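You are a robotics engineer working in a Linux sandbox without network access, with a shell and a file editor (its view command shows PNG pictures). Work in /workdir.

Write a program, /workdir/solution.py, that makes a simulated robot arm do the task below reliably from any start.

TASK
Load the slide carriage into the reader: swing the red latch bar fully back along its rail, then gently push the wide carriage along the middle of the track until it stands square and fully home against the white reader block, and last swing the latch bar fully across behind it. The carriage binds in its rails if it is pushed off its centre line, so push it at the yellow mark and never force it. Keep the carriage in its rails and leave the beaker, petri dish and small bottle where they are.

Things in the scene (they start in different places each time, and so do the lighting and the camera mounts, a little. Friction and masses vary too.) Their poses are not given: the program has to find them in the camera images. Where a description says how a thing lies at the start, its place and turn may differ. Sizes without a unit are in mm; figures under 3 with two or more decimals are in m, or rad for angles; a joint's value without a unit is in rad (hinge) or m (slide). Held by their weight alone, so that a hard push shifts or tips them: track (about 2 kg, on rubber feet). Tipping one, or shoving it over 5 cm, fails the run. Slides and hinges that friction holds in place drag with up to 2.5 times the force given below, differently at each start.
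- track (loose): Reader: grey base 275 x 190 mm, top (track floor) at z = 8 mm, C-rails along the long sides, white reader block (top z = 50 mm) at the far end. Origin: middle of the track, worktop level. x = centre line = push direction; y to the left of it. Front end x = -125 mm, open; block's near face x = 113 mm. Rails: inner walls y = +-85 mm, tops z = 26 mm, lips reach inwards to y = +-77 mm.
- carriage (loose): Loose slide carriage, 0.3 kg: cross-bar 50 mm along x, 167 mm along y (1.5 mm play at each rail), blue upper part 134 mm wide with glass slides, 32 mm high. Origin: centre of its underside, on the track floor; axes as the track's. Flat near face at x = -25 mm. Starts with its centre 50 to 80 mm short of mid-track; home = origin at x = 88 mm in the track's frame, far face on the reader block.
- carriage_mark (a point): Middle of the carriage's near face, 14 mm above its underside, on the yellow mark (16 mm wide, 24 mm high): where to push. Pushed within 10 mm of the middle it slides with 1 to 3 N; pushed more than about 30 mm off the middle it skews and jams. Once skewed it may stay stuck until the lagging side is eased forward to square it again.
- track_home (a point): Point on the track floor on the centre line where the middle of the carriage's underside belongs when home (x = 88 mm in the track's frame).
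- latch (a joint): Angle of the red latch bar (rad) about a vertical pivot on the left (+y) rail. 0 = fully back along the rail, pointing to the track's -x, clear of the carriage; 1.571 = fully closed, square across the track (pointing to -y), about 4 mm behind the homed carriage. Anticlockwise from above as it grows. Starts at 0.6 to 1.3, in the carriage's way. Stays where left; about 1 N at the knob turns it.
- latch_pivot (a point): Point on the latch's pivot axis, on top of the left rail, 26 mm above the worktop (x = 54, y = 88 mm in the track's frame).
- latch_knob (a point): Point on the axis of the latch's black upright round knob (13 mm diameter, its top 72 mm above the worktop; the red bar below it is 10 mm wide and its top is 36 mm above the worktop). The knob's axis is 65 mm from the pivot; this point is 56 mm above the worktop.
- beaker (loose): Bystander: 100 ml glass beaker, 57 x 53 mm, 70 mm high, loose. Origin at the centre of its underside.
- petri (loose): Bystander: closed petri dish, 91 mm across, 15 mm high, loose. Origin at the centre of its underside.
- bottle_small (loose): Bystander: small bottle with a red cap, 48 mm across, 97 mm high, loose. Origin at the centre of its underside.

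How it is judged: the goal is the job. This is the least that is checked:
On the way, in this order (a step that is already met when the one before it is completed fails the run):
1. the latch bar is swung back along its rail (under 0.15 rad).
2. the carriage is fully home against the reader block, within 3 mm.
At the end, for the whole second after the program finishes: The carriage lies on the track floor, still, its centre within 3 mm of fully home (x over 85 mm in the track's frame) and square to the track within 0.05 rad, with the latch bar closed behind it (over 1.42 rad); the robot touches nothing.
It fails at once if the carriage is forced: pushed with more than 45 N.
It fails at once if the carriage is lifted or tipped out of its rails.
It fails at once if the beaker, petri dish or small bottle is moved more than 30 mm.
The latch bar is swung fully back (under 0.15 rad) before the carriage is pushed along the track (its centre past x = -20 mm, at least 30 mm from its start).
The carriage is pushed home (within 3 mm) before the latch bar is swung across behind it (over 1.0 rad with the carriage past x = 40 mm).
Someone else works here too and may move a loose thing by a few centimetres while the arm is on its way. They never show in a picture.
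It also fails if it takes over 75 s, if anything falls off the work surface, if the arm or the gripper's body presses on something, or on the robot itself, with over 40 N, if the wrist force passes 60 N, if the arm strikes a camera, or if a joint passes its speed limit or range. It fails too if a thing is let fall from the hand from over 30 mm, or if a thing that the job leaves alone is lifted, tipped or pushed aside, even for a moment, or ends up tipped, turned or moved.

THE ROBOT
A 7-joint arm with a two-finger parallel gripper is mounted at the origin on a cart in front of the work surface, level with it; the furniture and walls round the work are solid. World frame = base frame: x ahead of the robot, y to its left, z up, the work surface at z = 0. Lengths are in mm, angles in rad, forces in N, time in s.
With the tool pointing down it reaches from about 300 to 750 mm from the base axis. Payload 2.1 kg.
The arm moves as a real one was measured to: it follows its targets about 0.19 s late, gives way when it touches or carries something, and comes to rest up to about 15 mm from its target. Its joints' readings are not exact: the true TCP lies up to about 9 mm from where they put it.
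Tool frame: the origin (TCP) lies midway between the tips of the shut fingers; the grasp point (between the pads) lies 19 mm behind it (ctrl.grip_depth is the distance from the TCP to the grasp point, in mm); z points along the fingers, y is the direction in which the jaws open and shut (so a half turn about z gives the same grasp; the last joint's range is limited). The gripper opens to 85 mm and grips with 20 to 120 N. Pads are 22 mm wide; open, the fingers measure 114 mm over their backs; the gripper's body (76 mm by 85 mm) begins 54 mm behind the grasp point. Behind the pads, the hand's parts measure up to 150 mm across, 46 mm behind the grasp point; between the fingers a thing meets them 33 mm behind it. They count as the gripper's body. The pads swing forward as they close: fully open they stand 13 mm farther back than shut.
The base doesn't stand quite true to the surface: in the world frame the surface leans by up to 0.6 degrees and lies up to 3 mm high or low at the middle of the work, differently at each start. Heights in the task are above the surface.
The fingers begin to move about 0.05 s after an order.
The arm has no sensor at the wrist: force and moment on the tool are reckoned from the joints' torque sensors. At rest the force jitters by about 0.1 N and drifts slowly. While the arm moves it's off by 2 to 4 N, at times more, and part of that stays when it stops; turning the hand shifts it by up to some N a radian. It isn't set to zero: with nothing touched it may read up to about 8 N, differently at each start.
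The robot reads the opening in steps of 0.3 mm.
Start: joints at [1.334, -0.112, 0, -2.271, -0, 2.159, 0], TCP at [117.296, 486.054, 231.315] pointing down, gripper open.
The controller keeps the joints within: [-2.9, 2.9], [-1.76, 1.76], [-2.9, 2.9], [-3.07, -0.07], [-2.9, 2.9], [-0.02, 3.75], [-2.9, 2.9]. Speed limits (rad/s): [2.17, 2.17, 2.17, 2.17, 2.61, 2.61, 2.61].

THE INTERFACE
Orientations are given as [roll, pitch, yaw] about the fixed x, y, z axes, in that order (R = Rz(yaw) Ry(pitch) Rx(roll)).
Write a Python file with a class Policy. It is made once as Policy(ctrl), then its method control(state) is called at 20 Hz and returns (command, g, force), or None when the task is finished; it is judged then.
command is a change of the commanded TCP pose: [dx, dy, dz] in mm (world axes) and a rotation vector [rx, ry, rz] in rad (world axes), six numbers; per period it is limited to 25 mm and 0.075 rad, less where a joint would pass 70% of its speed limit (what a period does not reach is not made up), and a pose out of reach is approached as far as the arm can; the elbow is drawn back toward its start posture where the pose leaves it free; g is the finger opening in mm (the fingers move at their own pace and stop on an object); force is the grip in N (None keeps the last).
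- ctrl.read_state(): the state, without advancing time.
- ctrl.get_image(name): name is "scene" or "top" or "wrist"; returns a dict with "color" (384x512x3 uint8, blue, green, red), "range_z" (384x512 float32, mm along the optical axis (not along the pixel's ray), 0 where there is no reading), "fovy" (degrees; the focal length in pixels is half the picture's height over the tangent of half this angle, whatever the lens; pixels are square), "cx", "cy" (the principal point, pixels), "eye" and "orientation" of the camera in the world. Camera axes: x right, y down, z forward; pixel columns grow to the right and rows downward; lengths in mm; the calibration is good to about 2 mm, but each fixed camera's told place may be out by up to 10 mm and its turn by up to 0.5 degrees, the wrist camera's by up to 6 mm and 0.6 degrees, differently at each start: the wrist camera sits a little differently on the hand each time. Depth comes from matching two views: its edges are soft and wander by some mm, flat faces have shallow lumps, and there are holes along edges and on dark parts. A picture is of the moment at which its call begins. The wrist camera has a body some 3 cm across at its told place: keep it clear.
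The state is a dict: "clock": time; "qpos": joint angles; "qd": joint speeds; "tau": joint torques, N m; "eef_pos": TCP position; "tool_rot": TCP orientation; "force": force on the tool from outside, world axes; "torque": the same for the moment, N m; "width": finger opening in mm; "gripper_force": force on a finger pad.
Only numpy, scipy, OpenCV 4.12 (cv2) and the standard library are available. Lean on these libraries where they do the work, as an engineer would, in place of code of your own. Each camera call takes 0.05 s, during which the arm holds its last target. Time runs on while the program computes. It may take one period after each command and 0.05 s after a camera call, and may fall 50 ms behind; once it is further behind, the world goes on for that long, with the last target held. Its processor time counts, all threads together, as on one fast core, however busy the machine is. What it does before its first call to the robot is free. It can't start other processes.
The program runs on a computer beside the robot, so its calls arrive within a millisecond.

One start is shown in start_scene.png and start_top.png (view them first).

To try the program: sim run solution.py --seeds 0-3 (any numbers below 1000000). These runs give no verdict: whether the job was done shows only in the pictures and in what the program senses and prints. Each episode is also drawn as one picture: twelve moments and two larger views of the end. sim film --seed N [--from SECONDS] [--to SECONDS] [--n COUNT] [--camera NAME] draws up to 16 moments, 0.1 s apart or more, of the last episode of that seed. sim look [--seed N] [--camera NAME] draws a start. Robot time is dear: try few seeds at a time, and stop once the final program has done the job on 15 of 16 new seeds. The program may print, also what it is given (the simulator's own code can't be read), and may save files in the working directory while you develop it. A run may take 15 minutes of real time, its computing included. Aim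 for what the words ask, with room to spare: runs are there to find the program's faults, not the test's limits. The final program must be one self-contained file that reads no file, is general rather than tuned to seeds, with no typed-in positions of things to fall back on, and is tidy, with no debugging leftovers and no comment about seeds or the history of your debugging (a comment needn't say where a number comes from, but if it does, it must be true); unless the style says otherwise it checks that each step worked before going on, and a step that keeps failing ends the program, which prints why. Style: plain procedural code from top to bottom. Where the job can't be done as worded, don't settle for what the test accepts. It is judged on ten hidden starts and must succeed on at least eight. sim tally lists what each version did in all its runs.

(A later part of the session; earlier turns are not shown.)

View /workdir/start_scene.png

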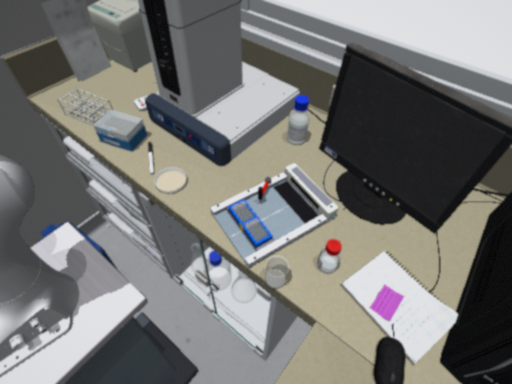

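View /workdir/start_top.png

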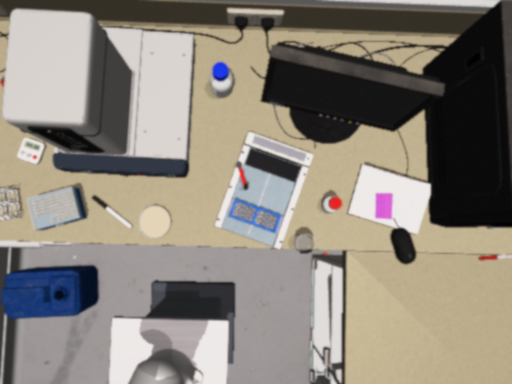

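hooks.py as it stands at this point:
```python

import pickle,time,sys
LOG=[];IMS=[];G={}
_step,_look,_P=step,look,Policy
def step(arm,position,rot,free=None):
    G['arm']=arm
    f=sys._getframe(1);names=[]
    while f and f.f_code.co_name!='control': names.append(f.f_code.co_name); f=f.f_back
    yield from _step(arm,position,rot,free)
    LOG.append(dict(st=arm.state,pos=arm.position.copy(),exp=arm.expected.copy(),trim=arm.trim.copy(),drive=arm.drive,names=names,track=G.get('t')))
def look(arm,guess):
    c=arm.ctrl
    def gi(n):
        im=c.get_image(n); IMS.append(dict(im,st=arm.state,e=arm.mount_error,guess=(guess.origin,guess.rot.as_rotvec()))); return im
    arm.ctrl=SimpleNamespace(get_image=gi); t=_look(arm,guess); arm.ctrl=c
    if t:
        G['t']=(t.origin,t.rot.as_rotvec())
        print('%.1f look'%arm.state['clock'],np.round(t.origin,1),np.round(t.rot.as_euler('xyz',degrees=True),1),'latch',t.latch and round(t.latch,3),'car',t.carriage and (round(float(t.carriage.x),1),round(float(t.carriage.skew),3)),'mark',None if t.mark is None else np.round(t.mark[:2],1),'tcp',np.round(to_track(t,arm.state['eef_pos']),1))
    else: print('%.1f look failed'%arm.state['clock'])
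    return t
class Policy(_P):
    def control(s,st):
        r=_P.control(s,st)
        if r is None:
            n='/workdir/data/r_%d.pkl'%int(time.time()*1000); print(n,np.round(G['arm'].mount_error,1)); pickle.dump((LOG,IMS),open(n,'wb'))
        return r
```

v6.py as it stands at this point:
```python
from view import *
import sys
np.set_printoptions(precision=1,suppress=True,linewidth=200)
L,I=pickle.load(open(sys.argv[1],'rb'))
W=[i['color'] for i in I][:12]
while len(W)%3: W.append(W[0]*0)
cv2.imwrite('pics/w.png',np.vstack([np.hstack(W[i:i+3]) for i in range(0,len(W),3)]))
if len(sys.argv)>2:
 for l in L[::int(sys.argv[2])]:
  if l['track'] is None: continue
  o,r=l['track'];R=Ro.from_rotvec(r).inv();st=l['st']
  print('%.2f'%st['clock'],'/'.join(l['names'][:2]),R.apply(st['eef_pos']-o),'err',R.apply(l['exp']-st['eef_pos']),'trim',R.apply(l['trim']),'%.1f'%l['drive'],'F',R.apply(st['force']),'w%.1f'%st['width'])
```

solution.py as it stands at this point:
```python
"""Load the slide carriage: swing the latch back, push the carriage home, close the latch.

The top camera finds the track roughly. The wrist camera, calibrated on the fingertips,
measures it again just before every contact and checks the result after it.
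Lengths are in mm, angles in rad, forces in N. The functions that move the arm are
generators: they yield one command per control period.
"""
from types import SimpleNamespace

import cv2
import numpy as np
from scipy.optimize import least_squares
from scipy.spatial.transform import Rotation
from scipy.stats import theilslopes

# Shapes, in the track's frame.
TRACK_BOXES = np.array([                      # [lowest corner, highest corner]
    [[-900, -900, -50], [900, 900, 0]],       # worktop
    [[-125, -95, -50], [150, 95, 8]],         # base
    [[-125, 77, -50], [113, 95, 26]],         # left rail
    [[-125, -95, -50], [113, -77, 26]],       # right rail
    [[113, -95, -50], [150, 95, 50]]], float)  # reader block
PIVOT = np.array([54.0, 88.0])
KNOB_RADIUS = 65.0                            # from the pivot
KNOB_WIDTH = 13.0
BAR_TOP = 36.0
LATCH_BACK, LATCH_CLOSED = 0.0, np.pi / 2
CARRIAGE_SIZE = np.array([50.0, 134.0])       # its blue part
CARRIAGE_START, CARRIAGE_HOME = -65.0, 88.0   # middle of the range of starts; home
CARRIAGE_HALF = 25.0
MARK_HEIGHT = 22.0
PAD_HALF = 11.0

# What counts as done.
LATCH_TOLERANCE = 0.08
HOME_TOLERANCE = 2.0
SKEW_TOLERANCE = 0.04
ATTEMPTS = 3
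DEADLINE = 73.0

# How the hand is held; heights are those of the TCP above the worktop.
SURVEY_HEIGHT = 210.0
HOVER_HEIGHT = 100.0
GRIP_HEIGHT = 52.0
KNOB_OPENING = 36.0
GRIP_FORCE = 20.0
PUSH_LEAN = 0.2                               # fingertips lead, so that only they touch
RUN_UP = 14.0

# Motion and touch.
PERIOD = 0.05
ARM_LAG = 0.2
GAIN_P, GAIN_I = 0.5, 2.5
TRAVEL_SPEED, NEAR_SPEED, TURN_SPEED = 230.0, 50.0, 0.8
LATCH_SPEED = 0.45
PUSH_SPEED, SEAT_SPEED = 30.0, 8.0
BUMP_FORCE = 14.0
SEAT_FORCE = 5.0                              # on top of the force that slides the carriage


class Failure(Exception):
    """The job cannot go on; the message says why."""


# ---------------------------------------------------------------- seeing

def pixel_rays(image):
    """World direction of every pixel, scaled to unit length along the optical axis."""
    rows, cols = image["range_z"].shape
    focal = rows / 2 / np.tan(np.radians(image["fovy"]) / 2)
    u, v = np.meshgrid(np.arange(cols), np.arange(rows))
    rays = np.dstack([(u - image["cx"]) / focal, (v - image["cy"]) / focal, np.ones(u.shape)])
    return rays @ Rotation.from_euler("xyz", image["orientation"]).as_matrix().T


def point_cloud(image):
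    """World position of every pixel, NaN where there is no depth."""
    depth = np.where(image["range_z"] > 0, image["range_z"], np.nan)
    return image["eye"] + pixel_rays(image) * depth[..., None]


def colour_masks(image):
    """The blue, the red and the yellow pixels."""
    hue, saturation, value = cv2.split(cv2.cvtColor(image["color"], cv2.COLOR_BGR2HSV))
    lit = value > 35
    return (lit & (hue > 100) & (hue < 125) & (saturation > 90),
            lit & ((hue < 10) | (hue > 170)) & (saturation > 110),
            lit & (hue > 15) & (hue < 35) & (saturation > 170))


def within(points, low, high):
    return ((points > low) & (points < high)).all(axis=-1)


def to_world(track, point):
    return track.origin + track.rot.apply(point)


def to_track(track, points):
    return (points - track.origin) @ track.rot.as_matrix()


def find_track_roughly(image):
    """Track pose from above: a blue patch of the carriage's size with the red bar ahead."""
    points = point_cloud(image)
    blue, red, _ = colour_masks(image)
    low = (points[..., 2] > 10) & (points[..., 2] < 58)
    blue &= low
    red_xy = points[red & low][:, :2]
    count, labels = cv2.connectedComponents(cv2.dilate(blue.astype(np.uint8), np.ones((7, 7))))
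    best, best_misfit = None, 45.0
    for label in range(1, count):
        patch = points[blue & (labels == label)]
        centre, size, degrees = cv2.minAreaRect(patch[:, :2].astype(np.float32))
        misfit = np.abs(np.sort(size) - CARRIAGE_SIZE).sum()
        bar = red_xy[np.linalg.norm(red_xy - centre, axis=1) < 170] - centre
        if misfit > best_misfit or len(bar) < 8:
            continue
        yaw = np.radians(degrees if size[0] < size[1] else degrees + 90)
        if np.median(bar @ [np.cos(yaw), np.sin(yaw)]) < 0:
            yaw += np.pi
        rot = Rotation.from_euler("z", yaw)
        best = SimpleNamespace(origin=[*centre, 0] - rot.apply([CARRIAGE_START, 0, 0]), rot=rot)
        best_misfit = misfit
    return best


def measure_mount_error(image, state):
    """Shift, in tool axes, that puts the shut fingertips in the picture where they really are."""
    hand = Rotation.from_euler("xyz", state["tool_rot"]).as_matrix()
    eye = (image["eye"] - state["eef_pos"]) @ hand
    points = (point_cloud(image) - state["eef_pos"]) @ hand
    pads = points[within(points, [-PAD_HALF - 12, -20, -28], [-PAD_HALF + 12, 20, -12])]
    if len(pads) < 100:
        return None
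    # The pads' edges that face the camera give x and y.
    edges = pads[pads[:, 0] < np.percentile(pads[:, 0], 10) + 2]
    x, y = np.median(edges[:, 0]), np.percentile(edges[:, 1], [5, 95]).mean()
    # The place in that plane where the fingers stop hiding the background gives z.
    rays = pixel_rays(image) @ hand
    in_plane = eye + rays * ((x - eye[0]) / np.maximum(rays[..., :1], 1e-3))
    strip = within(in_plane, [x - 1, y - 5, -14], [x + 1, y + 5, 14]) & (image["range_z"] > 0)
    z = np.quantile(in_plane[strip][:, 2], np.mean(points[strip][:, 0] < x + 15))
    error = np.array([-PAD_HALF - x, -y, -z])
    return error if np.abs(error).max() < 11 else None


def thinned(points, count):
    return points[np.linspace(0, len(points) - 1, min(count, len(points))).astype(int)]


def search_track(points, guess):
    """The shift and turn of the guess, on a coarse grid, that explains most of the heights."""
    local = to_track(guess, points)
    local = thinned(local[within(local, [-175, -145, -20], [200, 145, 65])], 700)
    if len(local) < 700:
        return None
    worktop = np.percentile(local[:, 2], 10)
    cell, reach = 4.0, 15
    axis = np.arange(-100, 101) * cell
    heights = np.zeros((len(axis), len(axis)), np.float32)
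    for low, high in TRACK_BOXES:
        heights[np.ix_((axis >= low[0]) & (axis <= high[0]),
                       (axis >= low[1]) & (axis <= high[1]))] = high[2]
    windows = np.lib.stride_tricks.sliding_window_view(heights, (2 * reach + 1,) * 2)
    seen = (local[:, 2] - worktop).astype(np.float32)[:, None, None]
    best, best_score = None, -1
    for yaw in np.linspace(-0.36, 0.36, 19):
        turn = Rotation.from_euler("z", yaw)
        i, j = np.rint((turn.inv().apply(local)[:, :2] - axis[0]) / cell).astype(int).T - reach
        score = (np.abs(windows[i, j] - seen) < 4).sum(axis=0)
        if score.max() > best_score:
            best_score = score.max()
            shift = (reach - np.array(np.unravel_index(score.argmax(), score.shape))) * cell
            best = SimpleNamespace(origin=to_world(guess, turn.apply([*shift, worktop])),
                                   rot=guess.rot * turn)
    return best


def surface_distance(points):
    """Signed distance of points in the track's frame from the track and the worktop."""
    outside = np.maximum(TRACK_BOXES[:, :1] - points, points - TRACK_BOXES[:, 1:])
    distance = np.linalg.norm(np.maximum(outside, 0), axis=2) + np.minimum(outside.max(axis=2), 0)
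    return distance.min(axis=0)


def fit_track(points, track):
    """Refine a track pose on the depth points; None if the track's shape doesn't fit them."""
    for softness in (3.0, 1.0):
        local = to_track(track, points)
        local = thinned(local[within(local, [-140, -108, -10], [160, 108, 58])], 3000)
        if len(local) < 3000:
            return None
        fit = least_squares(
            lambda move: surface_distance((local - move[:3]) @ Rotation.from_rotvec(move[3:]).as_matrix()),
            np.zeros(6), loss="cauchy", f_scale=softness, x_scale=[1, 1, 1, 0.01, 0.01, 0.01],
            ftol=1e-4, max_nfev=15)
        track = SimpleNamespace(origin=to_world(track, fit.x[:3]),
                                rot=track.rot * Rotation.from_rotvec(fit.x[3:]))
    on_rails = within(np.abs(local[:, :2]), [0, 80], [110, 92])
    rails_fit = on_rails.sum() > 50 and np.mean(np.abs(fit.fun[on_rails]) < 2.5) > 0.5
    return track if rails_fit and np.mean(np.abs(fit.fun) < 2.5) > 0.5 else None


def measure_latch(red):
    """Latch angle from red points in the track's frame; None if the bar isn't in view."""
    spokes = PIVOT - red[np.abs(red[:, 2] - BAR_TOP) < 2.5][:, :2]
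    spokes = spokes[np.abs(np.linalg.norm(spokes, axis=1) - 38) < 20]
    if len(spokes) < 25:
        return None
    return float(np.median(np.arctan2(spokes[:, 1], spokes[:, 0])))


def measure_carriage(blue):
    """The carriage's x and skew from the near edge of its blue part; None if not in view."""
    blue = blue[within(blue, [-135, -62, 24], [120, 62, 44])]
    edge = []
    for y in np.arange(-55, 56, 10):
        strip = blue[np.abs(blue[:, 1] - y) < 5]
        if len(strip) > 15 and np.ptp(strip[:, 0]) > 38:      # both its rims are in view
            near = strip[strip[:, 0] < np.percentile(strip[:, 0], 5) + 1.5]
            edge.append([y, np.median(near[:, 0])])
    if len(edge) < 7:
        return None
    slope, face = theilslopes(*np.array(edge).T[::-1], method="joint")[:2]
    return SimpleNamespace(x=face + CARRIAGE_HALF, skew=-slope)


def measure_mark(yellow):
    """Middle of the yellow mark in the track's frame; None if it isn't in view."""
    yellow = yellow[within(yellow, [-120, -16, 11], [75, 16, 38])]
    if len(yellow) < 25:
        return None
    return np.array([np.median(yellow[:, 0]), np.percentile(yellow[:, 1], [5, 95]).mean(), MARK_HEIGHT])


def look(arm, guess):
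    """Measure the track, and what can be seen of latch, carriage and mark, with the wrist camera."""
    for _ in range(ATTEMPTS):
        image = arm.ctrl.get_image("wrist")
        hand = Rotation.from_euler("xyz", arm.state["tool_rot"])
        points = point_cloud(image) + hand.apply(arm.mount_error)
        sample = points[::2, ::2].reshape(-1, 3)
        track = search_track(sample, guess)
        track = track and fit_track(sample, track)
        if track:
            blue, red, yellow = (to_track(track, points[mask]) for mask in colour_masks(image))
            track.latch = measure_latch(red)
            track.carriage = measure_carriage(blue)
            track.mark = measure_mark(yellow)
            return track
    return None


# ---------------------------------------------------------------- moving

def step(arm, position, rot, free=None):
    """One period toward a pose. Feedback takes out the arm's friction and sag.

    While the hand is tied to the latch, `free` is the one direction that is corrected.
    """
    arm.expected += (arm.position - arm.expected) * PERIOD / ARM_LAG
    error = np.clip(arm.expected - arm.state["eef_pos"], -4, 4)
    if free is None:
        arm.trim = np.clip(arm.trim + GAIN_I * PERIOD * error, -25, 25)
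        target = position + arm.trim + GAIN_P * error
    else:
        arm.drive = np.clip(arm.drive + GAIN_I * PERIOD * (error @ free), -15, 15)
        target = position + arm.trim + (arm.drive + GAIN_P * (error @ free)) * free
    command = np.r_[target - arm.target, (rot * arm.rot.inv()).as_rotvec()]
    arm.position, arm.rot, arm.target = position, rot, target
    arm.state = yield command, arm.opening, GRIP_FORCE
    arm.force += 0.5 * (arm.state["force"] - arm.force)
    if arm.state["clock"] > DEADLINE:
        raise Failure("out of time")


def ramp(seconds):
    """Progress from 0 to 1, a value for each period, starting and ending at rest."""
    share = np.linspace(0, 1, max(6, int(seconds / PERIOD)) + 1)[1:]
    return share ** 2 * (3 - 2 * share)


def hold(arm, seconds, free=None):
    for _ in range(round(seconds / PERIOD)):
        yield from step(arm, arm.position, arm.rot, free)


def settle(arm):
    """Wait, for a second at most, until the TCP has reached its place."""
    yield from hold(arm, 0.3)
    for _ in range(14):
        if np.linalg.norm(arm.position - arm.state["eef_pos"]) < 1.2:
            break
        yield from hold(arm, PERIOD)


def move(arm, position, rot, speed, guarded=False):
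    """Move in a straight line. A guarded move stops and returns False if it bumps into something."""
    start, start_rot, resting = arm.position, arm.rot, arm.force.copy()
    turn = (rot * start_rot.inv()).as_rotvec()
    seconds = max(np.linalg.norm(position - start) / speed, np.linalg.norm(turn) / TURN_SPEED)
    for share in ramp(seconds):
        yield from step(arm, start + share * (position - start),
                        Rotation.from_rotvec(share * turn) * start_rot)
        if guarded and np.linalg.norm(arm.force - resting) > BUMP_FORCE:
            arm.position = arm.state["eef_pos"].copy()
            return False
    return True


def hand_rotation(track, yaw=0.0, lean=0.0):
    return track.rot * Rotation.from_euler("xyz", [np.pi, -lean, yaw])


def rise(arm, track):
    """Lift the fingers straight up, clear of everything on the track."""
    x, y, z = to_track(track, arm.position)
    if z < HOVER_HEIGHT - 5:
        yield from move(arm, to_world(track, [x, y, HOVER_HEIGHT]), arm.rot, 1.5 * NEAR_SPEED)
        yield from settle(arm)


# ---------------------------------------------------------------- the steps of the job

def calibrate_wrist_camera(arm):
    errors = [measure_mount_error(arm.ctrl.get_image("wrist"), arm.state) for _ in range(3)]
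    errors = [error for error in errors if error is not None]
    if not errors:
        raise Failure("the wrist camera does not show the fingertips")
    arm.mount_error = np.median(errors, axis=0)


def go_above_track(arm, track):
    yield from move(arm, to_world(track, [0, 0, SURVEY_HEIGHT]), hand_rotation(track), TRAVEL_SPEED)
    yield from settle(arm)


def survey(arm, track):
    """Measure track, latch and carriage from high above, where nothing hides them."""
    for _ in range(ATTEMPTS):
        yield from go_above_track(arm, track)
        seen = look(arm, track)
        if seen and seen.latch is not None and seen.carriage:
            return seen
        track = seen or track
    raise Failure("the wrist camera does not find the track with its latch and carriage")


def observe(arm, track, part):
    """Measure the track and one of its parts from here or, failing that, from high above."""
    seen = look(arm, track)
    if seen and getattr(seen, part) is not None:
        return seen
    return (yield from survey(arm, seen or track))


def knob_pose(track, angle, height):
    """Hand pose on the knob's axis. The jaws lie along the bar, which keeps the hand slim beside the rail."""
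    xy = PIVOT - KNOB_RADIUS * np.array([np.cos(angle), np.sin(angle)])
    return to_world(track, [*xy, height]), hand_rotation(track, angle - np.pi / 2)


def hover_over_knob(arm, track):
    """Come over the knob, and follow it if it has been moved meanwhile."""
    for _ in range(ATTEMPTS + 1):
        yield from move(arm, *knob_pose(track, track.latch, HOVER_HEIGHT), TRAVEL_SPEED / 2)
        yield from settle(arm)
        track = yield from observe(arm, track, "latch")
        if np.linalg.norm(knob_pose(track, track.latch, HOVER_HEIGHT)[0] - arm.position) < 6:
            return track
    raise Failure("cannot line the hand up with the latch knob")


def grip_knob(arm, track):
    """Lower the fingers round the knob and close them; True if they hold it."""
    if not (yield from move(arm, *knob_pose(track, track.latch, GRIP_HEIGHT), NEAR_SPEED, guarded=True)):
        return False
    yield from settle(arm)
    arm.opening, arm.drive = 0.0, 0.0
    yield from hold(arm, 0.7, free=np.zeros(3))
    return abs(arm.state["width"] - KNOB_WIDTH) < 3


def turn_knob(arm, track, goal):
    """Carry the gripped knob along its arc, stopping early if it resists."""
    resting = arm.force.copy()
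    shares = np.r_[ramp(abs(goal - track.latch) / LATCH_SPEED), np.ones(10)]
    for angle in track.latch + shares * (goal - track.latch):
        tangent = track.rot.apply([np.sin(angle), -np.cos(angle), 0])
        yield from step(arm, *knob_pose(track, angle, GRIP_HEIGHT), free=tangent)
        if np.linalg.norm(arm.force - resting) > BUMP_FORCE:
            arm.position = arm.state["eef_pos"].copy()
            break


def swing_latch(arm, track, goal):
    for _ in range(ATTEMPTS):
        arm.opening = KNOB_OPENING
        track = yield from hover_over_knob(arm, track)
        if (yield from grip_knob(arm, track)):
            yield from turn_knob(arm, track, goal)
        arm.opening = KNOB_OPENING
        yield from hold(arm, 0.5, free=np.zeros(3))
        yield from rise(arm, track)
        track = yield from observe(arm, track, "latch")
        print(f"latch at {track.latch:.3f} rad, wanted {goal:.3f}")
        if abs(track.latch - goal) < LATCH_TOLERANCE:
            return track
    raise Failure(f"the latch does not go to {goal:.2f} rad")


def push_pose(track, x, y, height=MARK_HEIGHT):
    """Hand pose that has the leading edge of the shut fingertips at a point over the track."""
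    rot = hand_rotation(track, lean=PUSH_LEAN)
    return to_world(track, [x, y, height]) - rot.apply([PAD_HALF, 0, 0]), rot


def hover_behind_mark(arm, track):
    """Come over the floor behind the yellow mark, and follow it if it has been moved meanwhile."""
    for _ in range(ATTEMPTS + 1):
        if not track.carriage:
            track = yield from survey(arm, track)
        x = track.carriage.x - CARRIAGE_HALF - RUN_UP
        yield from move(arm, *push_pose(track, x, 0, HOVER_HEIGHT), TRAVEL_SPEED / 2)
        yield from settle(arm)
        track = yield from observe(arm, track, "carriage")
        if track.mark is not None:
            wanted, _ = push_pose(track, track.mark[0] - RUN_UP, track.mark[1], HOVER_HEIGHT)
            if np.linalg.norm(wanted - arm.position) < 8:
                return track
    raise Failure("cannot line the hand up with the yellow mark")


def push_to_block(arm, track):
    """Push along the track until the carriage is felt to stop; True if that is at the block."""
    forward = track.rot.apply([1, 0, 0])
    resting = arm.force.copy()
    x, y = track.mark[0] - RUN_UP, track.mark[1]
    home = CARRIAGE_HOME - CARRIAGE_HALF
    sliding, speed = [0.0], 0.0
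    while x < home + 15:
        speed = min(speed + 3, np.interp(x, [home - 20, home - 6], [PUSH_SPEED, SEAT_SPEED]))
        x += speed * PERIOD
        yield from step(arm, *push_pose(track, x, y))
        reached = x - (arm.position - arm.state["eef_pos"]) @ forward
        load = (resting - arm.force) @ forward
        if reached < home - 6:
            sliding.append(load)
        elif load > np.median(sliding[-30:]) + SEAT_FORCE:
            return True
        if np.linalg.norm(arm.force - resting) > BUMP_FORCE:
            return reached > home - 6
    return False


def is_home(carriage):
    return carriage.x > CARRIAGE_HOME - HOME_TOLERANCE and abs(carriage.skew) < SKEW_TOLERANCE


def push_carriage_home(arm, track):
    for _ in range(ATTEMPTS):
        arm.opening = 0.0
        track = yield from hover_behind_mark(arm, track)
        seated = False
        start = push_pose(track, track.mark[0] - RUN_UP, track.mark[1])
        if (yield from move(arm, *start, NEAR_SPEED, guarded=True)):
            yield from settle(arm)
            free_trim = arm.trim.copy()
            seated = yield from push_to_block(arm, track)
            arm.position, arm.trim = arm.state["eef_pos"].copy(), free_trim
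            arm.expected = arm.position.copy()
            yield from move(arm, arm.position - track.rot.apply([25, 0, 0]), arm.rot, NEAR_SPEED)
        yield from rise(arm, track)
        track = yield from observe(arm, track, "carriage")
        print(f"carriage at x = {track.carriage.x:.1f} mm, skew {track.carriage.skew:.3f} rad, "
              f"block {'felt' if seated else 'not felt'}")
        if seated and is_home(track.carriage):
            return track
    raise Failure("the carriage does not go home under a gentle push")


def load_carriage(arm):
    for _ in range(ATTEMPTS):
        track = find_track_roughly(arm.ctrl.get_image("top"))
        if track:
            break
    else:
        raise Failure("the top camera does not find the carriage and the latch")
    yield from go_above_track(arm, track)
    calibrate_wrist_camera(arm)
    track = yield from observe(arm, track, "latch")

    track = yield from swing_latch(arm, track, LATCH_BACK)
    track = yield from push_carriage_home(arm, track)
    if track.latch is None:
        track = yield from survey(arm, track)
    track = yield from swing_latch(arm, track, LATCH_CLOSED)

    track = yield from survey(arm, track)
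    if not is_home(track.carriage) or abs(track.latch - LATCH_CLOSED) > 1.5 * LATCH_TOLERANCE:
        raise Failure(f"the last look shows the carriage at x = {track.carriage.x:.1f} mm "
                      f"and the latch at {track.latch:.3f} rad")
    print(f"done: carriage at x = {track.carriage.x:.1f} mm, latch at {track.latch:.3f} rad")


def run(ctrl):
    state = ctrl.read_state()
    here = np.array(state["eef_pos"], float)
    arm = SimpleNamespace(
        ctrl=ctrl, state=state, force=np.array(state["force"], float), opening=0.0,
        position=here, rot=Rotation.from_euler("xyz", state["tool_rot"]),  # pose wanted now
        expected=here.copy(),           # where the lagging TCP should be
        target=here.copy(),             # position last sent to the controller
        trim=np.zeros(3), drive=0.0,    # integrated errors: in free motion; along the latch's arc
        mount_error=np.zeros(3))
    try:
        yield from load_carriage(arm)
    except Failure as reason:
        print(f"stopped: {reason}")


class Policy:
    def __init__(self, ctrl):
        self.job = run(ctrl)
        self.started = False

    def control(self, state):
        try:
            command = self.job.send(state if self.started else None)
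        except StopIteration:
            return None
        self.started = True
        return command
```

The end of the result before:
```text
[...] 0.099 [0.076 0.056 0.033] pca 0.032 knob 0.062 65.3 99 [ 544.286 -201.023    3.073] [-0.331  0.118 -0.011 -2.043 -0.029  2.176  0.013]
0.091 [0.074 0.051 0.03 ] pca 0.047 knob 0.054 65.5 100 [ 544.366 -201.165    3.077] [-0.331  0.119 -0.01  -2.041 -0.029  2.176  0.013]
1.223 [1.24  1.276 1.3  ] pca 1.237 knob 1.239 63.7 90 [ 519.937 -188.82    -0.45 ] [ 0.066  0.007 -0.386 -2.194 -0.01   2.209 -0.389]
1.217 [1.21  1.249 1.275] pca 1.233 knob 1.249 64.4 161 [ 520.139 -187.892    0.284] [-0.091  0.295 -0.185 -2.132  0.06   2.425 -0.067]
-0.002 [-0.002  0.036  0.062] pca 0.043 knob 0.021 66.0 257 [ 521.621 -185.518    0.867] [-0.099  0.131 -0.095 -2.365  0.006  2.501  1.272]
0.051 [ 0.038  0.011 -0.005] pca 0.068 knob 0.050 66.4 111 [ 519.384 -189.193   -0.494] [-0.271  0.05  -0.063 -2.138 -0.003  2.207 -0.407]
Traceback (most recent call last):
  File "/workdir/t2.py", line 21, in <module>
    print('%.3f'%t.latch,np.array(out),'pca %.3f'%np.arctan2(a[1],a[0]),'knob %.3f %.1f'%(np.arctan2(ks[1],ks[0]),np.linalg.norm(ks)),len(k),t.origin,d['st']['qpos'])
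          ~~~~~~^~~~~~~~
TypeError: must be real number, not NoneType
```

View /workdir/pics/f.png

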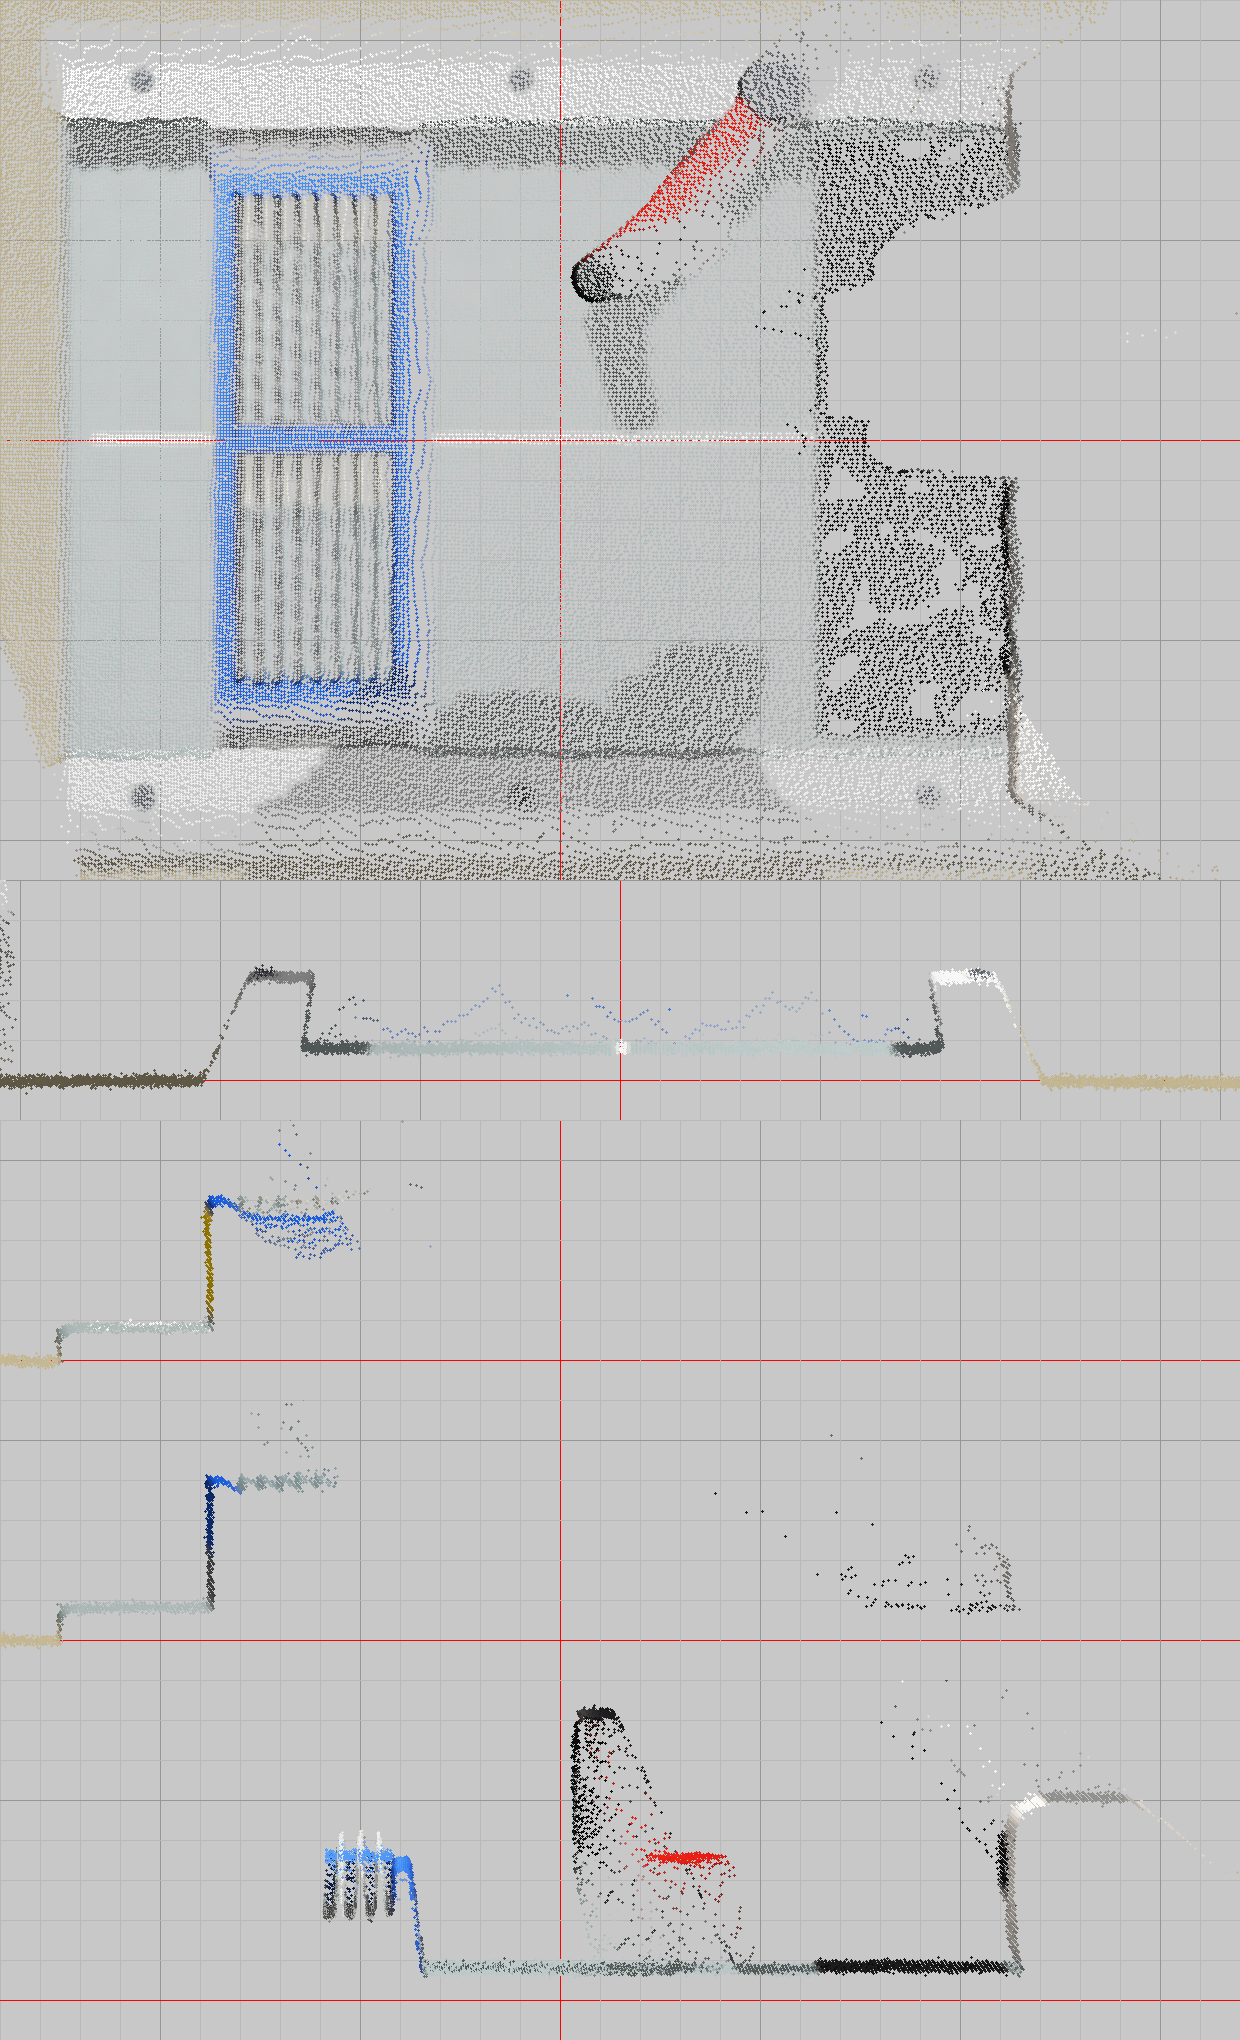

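```bash
cd /workdir; python3 - <<'E'
import re
s=open('solution.py').read()
def rep(a,b):
    global s
    assert s.count(a)==1,a
    s=s.replace(a,b)
def fn(name,new):
    global s
    m=re.search(r'^def %s\(.*?(?=\n\n\n)'%name,s,re.S|re.M); assert m,name
    s=s[:m.start()]+new.strip('\n')+s[m.end():]
rep("BAR_TOP = 36.0\n","BAR_MIDDLE = 32.5                             # height of the middle of the red bar\n")
rep("KNOB_OPENING = 36.0","KNOB_OPENING = 40.0")
rep("TRAVEL_SPEED, NEAR_SPEED, TURN_SPEED = 230.0, 50.0, 0.8\nLATCH_SPEED = 0.45\n",
"TRAVEL_SPEED, NEAR_SPEED, TURN_SPEED = 230.0, 50.0, 0.8\nACCELERATION = 400.0\nLATCH_SPEED = 0.45\nLATCH_OVERTRAVEL = 0.04                       # takes up the play in arm and grip\n")
rep("(saturation > 170)","(saturation > 140)")
rep("y - 5, -14], [x + 1, y + 5, 14]","y - 5, -16], [x + 1, y + 5, 16]")
rep(".max() < 11 else",".max() < 14 else")
fn('measure_latch','''
def measure_latch(red, eye):
    """Latch angle from red points in the track's frame; None if the bar isn't in view.

    Depth is smeared on so thin a bar, so each point is slid along its ray to the bar's height.
    """
    rays = red[np.abs(red[:, 2] - BAR_MIDDLE) < 25] - eye
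    spokes = PIVOT - (eye + rays * (BAR_MIDDLE - eye[2]) / rays[:, 2:])[:, :2]
    radii = np.linalg.norm(spokes, axis=1)
    on_bar = (radii > 18) & (radii < 54)
    if on_bar.sum() < 60 or np.ptp(radii[on_bar]) < 20:
        return None
    return float(np.median(np.arctan2(spokes[on_bar, 1], spokes[on_bar, 0])))
''')
rep("        if len(strip) > 15 and np.ptp(strip[:, 0]) > 38:      # both its rims are in view\n","        if len(strip) > 15:\n")
fn('look','''
def look(arm, guess):
    """Measure the track, and what can be seen of latch, carriage and mark, with the wrist camera."""
    for _ in range(ATTEMPTS):
        image = arm.ctrl.get_image("wrist")
        shift = Rotation.from_euler("xyz", arm.state["tool_rot"]).apply(arm.mount_error)
        points = point_cloud(image) + shift
        sample = points[::2, ::2].reshape(-1, 3)
        track = search_track(sample, guess)
        track = track and fit_track(sample, track)
        if track:
            blue, red, yellow = (to_track(track, points[mask]) for mask in colour_masks(image))
            track.latch = measure_latch(red, to_track(track, image["eye"] + shift))
            track.carriage = measure_carriage(blue)
            track.mark = measure_mark(yellow)
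            return track
    return None
''')
fn('step','''
def step(arm, position, rot, free=None):
    """One period toward a pose. Feedback takes out the arm's friction and sag.

    While the hand touches something, only the directions listed in `free` are corrected,
    so that it doesn't fight the thing that guides it.
    """
    arm.expected += (arm.position - arm.expected) * PERIOD / ARM_LAG
    error = np.clip(arm.expected - arm.state["eef_pos"], -4, 4)
    if free is None:
        arm.trim = np.clip(arm.trim + GAIN_I * PERIOD * error, -25, 25)
        arm.drive[:] = 0
        target = position + arm.trim + GAIN_P * error
    else:
        target = position + arm.trim
        for i, direction in enumerate(free):
            arm.drive[i] = np.clip(arm.drive[i] + GAIN_I * PERIOD * (error @ direction), -18, 18)
            target += (arm.drive[i] + GAIN_P * (error @ direction)) * direction
    command = np.r_[target - arm.target, (rot * arm.rot.inv()).as_rotvec()]
    arm.position, arm.rot, arm.target = position, rot, target
    arm.state = yield command, arm.opening, GRIP_FORCE
    arm.force += 0.5 * (arm.state["force"] - arm.force)
    if arm.state["clock"] > DEADLINE:
        raise Failure("out of time")


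def stop_here(arm):
    """Give up whatever way is left to the wanted position."""
    arm.position, arm.expected = arm.state["eef_pos"].copy(), arm.state["eef_pos"].copy()
''')
rep('''    seconds = max(np.linalg.norm(position - start) / speed, np.linalg.norm(turn) / TURN_SPEED)
''','''    distance = np.linalg.norm(position - start)
    seconds = max(distance / speed, np.sqrt(6 * distance / ACCELERATION),
                  np.linalg.norm(turn) / TURN_SPEED)
''')
rep('''            arm.position = arm.state["eef_pos"].copy()
            return False''','''            stop_here(arm)
            return False''')
fn('rise','''
def rise(arm, track):
    """Lift the fingers straight up, clear of everything on the track."""
    x, y, z = to_track(track, arm.position)
    yield from move(arm, to_world(track, [x, y, max(z, HOVER_HEIGHT)]), arm.rot, NEAR_SPEED)
''')
a=s.index('def go_above_track'); b=s.index('def run(ctrl)')
s=s[:a]+'''def go_above_track(arm, track):
    yield from move(arm, to_world(track, [0, 0, SURVEY_HEIGHT]), hand_rotation(track), TRAVEL_SPEED)
    yield from hold(arm, 0.4)


def survey(arm, track):
    """Measure track, latch and carriage from high above, where nothing hides them."""
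    for _ in range(ATTEMPTS):
        yield from go_above_track(arm, track)
        seen = look(arm, track)
        if seen and seen.latch is not None and seen.carriage:
            return seen
        track = seen or track
    raise Failure("the wrist camera does not find the track with its latch and carriage")


def knob_pose(track, angle, height):
    """Hand pose on the knob's axis. Jaws along the bar keep the hand slim beside the rail."""
    xy = PIVOT - KNOB_RADIUS * np.array([np.cos(angle), np.sin(angle)])
    return to_world(track, [*xy, height]), hand_rotation(track, angle - np.pi / 2)


def hover_over_knob(arm, track):
    """Come over the knob, and follow it if it has been moved meanwhile."""
    for _ in range(ATTEMPTS + 1):
        yield from move(arm, *knob_pose(track, track.latch, HOVER_HEIGHT), TRAVEL_SPEED)
        yield from settle(arm)
        seen = look(arm, track)
        if not seen or seen.latch is None:
            track = yield from survey(arm, seen or track)
            continue
        track = seen
        if np.linalg.norm(knob_pose(track, track.latch, HOVER_HEIGHT)[0] - arm.position) < LINED_UP:
            return track
    raise Failure("cannot line the hand up with the latch knob")


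def grip_knob(arm, track):
    """Lower the fingers round the knob and close them; True if they hold it."""
    pose = knob_pose(track, track.latch, GRIP_HEIGHT)
    if not (yield from move(arm, *pose, NEAR_SPEED, guarded=True)):
        return False
    yield from settle(arm)
    arm.opening = 0.0
    yield from hold(arm, 0.6, free=[])
    return abs(arm.state["width"] - KNOB_WIDTH) < 3


def turn_knob(arm, track, goal):
    """Carry the gripped knob along its arc, stopping early if it resists."""
    resting = arm.force.copy()
    sweep = goal - track.latch + np.copysign(LATCH_OVERTRAVEL, goal - track.latch)
    for angle in track.latch + sweep * np.r_[ramp(abs(sweep) / LATCH_SPEED), np.ones(6)]:
        tangent = track.rot.apply([np.sin(angle), -np.cos(angle), 0])
        yield from step(arm, *knob_pose(track, angle, GRIP_HEIGHT), free=[tangent])
        if np.linalg.norm(arm.force - resting) > BUMP_FORCE:
            break
    stop_here(arm)


def swing_latch(arm, track, goal):
    for _ in range(ATTEMPTS):
        arm.opening = KNOB_OPENING
        track = yield from hover_over_knob(arm, track)
        if (yield from grip_knob(arm, track)):
            yield from turn_knob(arm, track, goal)
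        arm.opening = KNOB_OPENING
        yield from hold(arm, 0.4, free=[])
        yield from rise(arm, track)
        track = yield from survey(arm, track)
        print(f"latch at {track.latch:.3f} rad, wanted {goal:.3f}")
        if abs(track.latch - goal) < LATCH_TOLERANCE:
            return track
    raise Failure(f"the latch does not go to {goal:.2f} rad")


def push_pose(track, x, y, height=MARK_HEIGHT):
    """Hand pose that has the leading edge of the shut fingertips at a point over the track."""
    rot = hand_rotation(track, lean=PUSH_LEAN)
    return to_world(track, [x, y, height]) - rot.apply([PAD_HALF, 0, 0]), rot


def hover_behind_mark(arm, track):
    """Come over the floor behind the yellow mark, and follow it if it has been moved meanwhile."""
    x, y = track.carriage.x - CARRIAGE_HALF, 0.0
    for _ in range(ATTEMPTS + 1):
        yield from move(arm, *push_pose(track, x - RUN_UP, y, HOVER_HEIGHT), TRAVEL_SPEED)
        yield from settle(arm)
        seen = look(arm, track)
        if not seen or seen.mark is None:
            track = yield from survey(arm, seen or track)
            x, y = track.carriage.x - CARRIAGE_HALF, 0.0
            continue
        track, (x, y) = seen, seen.mark
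        if np.linalg.norm(push_pose(track, x - RUN_UP, y, HOVER_HEIGHT)[0] - arm.position) < LINED_UP:
            return track
    raise Failure("cannot line the hand up with the yellow mark")


def push_to_block(arm, track):
    """Push along the track until the carriage is felt to stop; True if that is at the block."""
    forward, up = track.rot.apply([[1, 0, 0], [0, 0, 1]])
    resting = arm.force.copy()
    x, y = track.mark - [RUN_UP, 0]
    home = CARRIAGE_HOME - CARRIAGE_HALF
    sliding, speed = [0.0], 0.0
    while x < home + 15:
        speed = min(speed + 3, np.interp(x, [home - 20, home - 6], [PUSH_SPEED, SEAT_SPEED]))
        x += speed * PERIOD
        yield from step(arm, *push_pose(track, x, y), free=[forward, up])
        near_block = x - (arm.position - arm.state["eef_pos"]) @ forward > home - 6
        load = (resting - arm.force) @ forward
        if np.linalg.norm(arm.force - resting) > BUMP_FORCE:
            return near_block
        if not near_block:
            sliding.append(load)
        elif load > np.median(sliding[-30:]) + SEAT_FORCE:
            return True
    return False


def is_home(carriage):
    return carriage.x > CARRIAGE_HOME - HOME_TOLERANCE and abs(carriage.skew) < SKEW_TOLERANCE


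def push_carriage_home(arm, track):
    arm.opening = 0.0
    for _ in range(ATTEMPTS):
        if track.latch > LATCH_BACK + 1.5 * LATCH_TOLERANCE:
            raise Failure("the latch is in the carriage's way again")
        track = yield from hover_behind_mark(arm, track)
        seated = False
        start = push_pose(track, *(track.mark - [RUN_UP, 0]))
        if (yield from move(arm, *start, NEAR_SPEED, guarded=True)):
            yield from settle(arm)
            seated = yield from push_to_block(arm, track)
            stop_here(arm)
            yield from move(arm, arm.position + track.rot.apply([-22, 0, 12]), arm.rot, NEAR_SPEED)
        yield from rise(arm, track)
        track = yield from survey(arm, track)
        print(f"carriage at x = {track.carriage.x:.1f} mm, skew {track.carriage.skew:.3f} rad, "
              f"block {'felt' if seated else 'not felt'}")
        if seated and is_home(track.carriage):
            return track
    raise Failure("the carriage does not go home under a gentle push")


def load_carriage(arm):
    for _ in range(ATTEMPTS):
        track = find_track_roughly(arm.ctrl.get_image("top"))
        if track:
            break
    else:
        raise Failure("the top camera does not find the carriage and the latch")
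    yield from go_above_track(arm, track)
    calibrate_wrist_camera(arm)
    track = yield from survey(arm, track)

    track = yield from swing_latch(arm, track, LATCH_BACK)
    track = yield from push_carriage_home(arm, track)
    track = yield from swing_latch(arm, track, LATCH_CLOSED)

    if not is_home(track.carriage):
        raise Failure(f"the carriage has left home: x = {track.carriage.x:.1f} mm")
    print(f"done: carriage at x = {track.carriage.x:.1f} mm, latch at {track.latch:.3f} rad")


'''+s[b:]
rep("trim=np.zeros(3), drive=0.0,    # integrated errors: in free motion; along the latch's arc","trim=np.zeros(3),               # error integrated in free motion, world axes\n        drive=np.zeros(2),              # error integrated in contact, per free direction")
rep("ATTEMPTS = 3\n","LINED_UP = 9.0\nATTEMPTS = 3\n")
rep('''"""Middle of the yellow mark in the track's frame''','''"""The x and y of the yellow mark's middle in the track's frame''')
rep(".mean(), MARK_HEIGHT])",".mean()])")
open('solution.py','w').write(s)
E
sed -i "s/drive=arm.drive,/drive=arm.drive.copy(),/" hooks.py; sed -i "s/'%.1f'%l\['drive'\]/l['drive']/" v6.py; sed -i 's/^LOG=/np.set_printoptions(suppress=True);LOG=/' hooks.py
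cat solution.py hooks.py > dev.py; sim run dev.py --seeds 2-5
```

```text
seed 2: ran (45.39 s, 0.39 s of it while the program computed)
  peaks (forces smoothed over 0.04 s; joint_speed as a share of its limit): {'wrist_N': 7.05, 'joint_speed': 0.51}
  printed:
    4.8 look [ 503.5 -248.1    1.6] [  0.1  -0.7 -17.3] latch 0.814 car (-60.2, 0.007) mark None tcp [ 11.9  10.5 208.8]
    7.2 look [ 504.2 -247.8    1.3] [  0.   -0.9 -17. ] latch 0.8 car (-60.5, 0.001) mark None tcp [ 9.7 41.  98.8]
    15.2 look [ 502.9 -247.8    1.7] [ -0.   -0.7 -16.6] latch 0.021 car (-60.1, -0.006) mark None tcp [  1.1   1.9 209.6]
    latch at 0.021 rad, wanted 0.000
    17.8 look [ 505.8 -243.5    1.9] [  0.2  -0.8 -16.8] latch None car (-62.5, -0.001) mark [-88.   -0.7] tcp [-113.2   -5.2  100.1]
    31.5 look [ 503.  -248.5    1.6] [ -0.   -0.7 -17.2] latch -0.002 car (87.9, 0.004) mark [62.   1.5] tcp [  0.6   4.8 211.1]
    carriage at x = 87.9 mm, skew 0.004 rad, block felt
    34.3 look [ 505.3 -246.5    1.9] [ -0.2  -1.  -17. ] latch 0.001 car None mark None tcp [-12.   84.2  99.6]
    43.9 look [ 502.6 -248.3    1.7] [  0.   -0.7 -16.7] latch 1.608 car (88.7, -0.003) mark [62.9  0.9] tcp [ -1.9   3.6 210.4]
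    latch at 1.608 rad, wanted 1.571
    done: carriage at x = 88.7 mm, latch at 1.608 rad
    /workdir/data/r_1799217682086.pkl [-4.2  2.2  4.9]
seed 3: ran (46.22 s, 0.37 s of it while the program computed)
  peaks (forces smoothed over 0.04 s; joint_speed as a share of its limit): {'wrist_N': 8.34, 'joint_speed': 0.51}
  printed:
    4.7 look [ 510.2 -198.8   -0.7] [-0.7 -1.3 -4.3] latch 1.228 car (-75.6, 0.003) mark None tcp [ -6.3  -2.9 211.3]
    6.5 look [ 510.8 -197.8   -0.7] [-0.7 -1.3 -4. ] latch 1.228 car (-75.2, -0.016) mark None tcp [ 32.5  25.  100.1]
    16.0 look [ 510.3 -199.2   -0.5] [-0.8 -1.4 -4.1] latch 0.017 car (-75.3, -0.005) mark None tcp [  1.1   1.5 209.8]
    latch at 0.017 rad, wanted 0.000
    18.6 look [ 512.2 -193.6   -0.1] [-0.8 -1.4 -4.1] latch None car (-77.5, 0.003) mark [-103.2   -0.2] tcp [-129.    -5.6  100.2]
    32.9 look [ 510.5 -199.5   -0.5] [-0.8 -1.3 -4.3] latch 0.005 car (88.2, 0.002) mark [62.9  0.6] tcp [  0.7   5.6 211.3]
    carriage at x = 88.2 mm, skew 0.002 rad, block felt
    35.3 look [ 511.7 -195.5   -0.2] [-0.6 -1.  -4.2] latch -0.005 car None mark None tcp [-12.8  83.2  98.8]
    44.8 look [ 510.  -199.6   -0.5] [-0.8 -1.3 -4.1] latch 1.607 car (89.1, 0.003) mark [63.2  0.9] tcp [  0.1   4.3 210.5]
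    latch at 1.607 rad, wanted 1.571
    done: carriage at x = 89.1 mm, latch at 1.607 rad
    /workdir/data/r_1799217679764.pkl [0.7 1.3 8.4]
seed 4: ran (45.61 s, 0.46 s of it while the program computed)
  peaks (forces smoothed over 0.04 s; joint_speed as a share of its limit): {'wrist_N': 8.19, 'joint_speed': 0.51}
  printed:
    4.7 look [ 532.9 -177.6    4.2] [ -0.8  -0.7 -17. ] latch 0.938 car (-60.6, 0.003) mark None tcp [ -5.7   5.1 206.4]
    7.0 look [ 532.7 -177.1    4.3] [ -0.9  -0.6 -16.5] latch 0.944 car (-60.6, 0.002) mark None tcp [ 16.9  35.7 100.3]
    15.9 look [ 532.3 -178.5    4.3] [ -0.9  -0.8 -16.7] latch -0.0 car (-60.2, -0.002) mark None tcp [  0.7   3.2 210.1]
    latch at -0.000 rad, wanted 0.000
    18.5 look [ 534.7 -172.     5.2] [ -0.9  -0.8 -16.5] latch None car (-62.1, -0.003) mark [-87.5  -0.6] tcp [-112.9   -6.7   99.7]
    32.2 look [ 532.5 -178.4    4.3] [ -0.9  -0.7 -16.6] latch 0.006 car (88.2, -0.007) mark [62.6  0.7] tcp [ -0.4   6.  211.8]
    carriage at x = 88.2 mm, skew -0.007 rad, block felt
    34.6 look [ 533.8 -175.2    4.8] [ -0.9  -0.4 -16.8] latch -0.001 car None mark None tcp [-12.3  83.8  98.6]
    44.1 look [ 531.8 -178.2    4.2] [ -1.   -0.7 -16.3] latch 1.619 car (89.0, -0.017) mark [63.3  0.2] tcp [ -0.7   2.8 210.8]
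    latch at 1.619 rad, wanted 1.571
    done: carriage at x = 89.0 mm, latch at 1.619 rad
    /workdir/data/r_1799217681263.pkl [1.1 1.4 1.4]
seed 5: ran (46.47 s, 0.47 s of it while the program computed)
  peaks (forces smoothed over 0.04 s; joint_speed as a share of its limit): {'wrist_N': 7.95, 'joint_speed': 0.5}
  printed:
    4.7 look [ 555.9 -176.4    0.5] [ -0.   -0.6 -12.2] latch 1.065 car (-77.7, -0.0) mark None tcp [-14.6   8.2 209.8]
    6.4 look [ 555.9 -176.4    0.8] [ -0.1  -0.7 -11.8] latch 1.063 car (-78.2, -0.005) mark None tcp [23.3 30.5 99.9]
    15.6 look [ 555.5 -176.7    0.5] [ -0.1  -0.7 -11.9] latch 0.004 car (-77.7, -0.003) mark None tcp [  0.7   1.6 210.1]
    latch at 0.004 rad, wanted 0.000
    18.2 look [ 557.7 -171.2    1.5] [  0.   -0.8 -11.8] latch None car (-78.8, -0.002) mark [-104.2   -0.6] tcp [-131.1   -5.9   99.9]
    32.3 look [ 555.4 -176.7    0.4] [ -0.2  -0.6 -12. ] latch 0.003 car (88.1, -0.0) mark [62.8  0.6] tcp [  0.2   4.3 211.8]
    carriage at x = 88.1 mm, skew -0.000 rad, block felt
    35.4 look [ 556.7 -174.3    1.2] [ -0.   -0.8 -12.1] latch -0.002 car None mark None tcp [-11.9  84.1  98.6]
    45.0 look [ 555.  -176.2    0.6] [ -0.1  -0.7 -11.5] latch 1.618 car (88.7, -0.008) mark [63.  -0.2] tcp [ -1.8   2.1 210.7]
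    latch at 1.618 rad, wanted 1.571
    done: carriage at x = 88.7 mm, latch at 1.618 rad
    /workdir/data/r_1799217681564.pkl [4.2 2.8 2.7]
seed 2 drawn, picture: /workdir/pics/film_13_2.png
seed 3 drawn, picture: /workdir/pics/film_13_3.png
seed 4 drawn, picture: /workdir/pics/film_13_4.png
seed 5 drawn, picture: /workdir/pics/film_13_5.png
4 run
```

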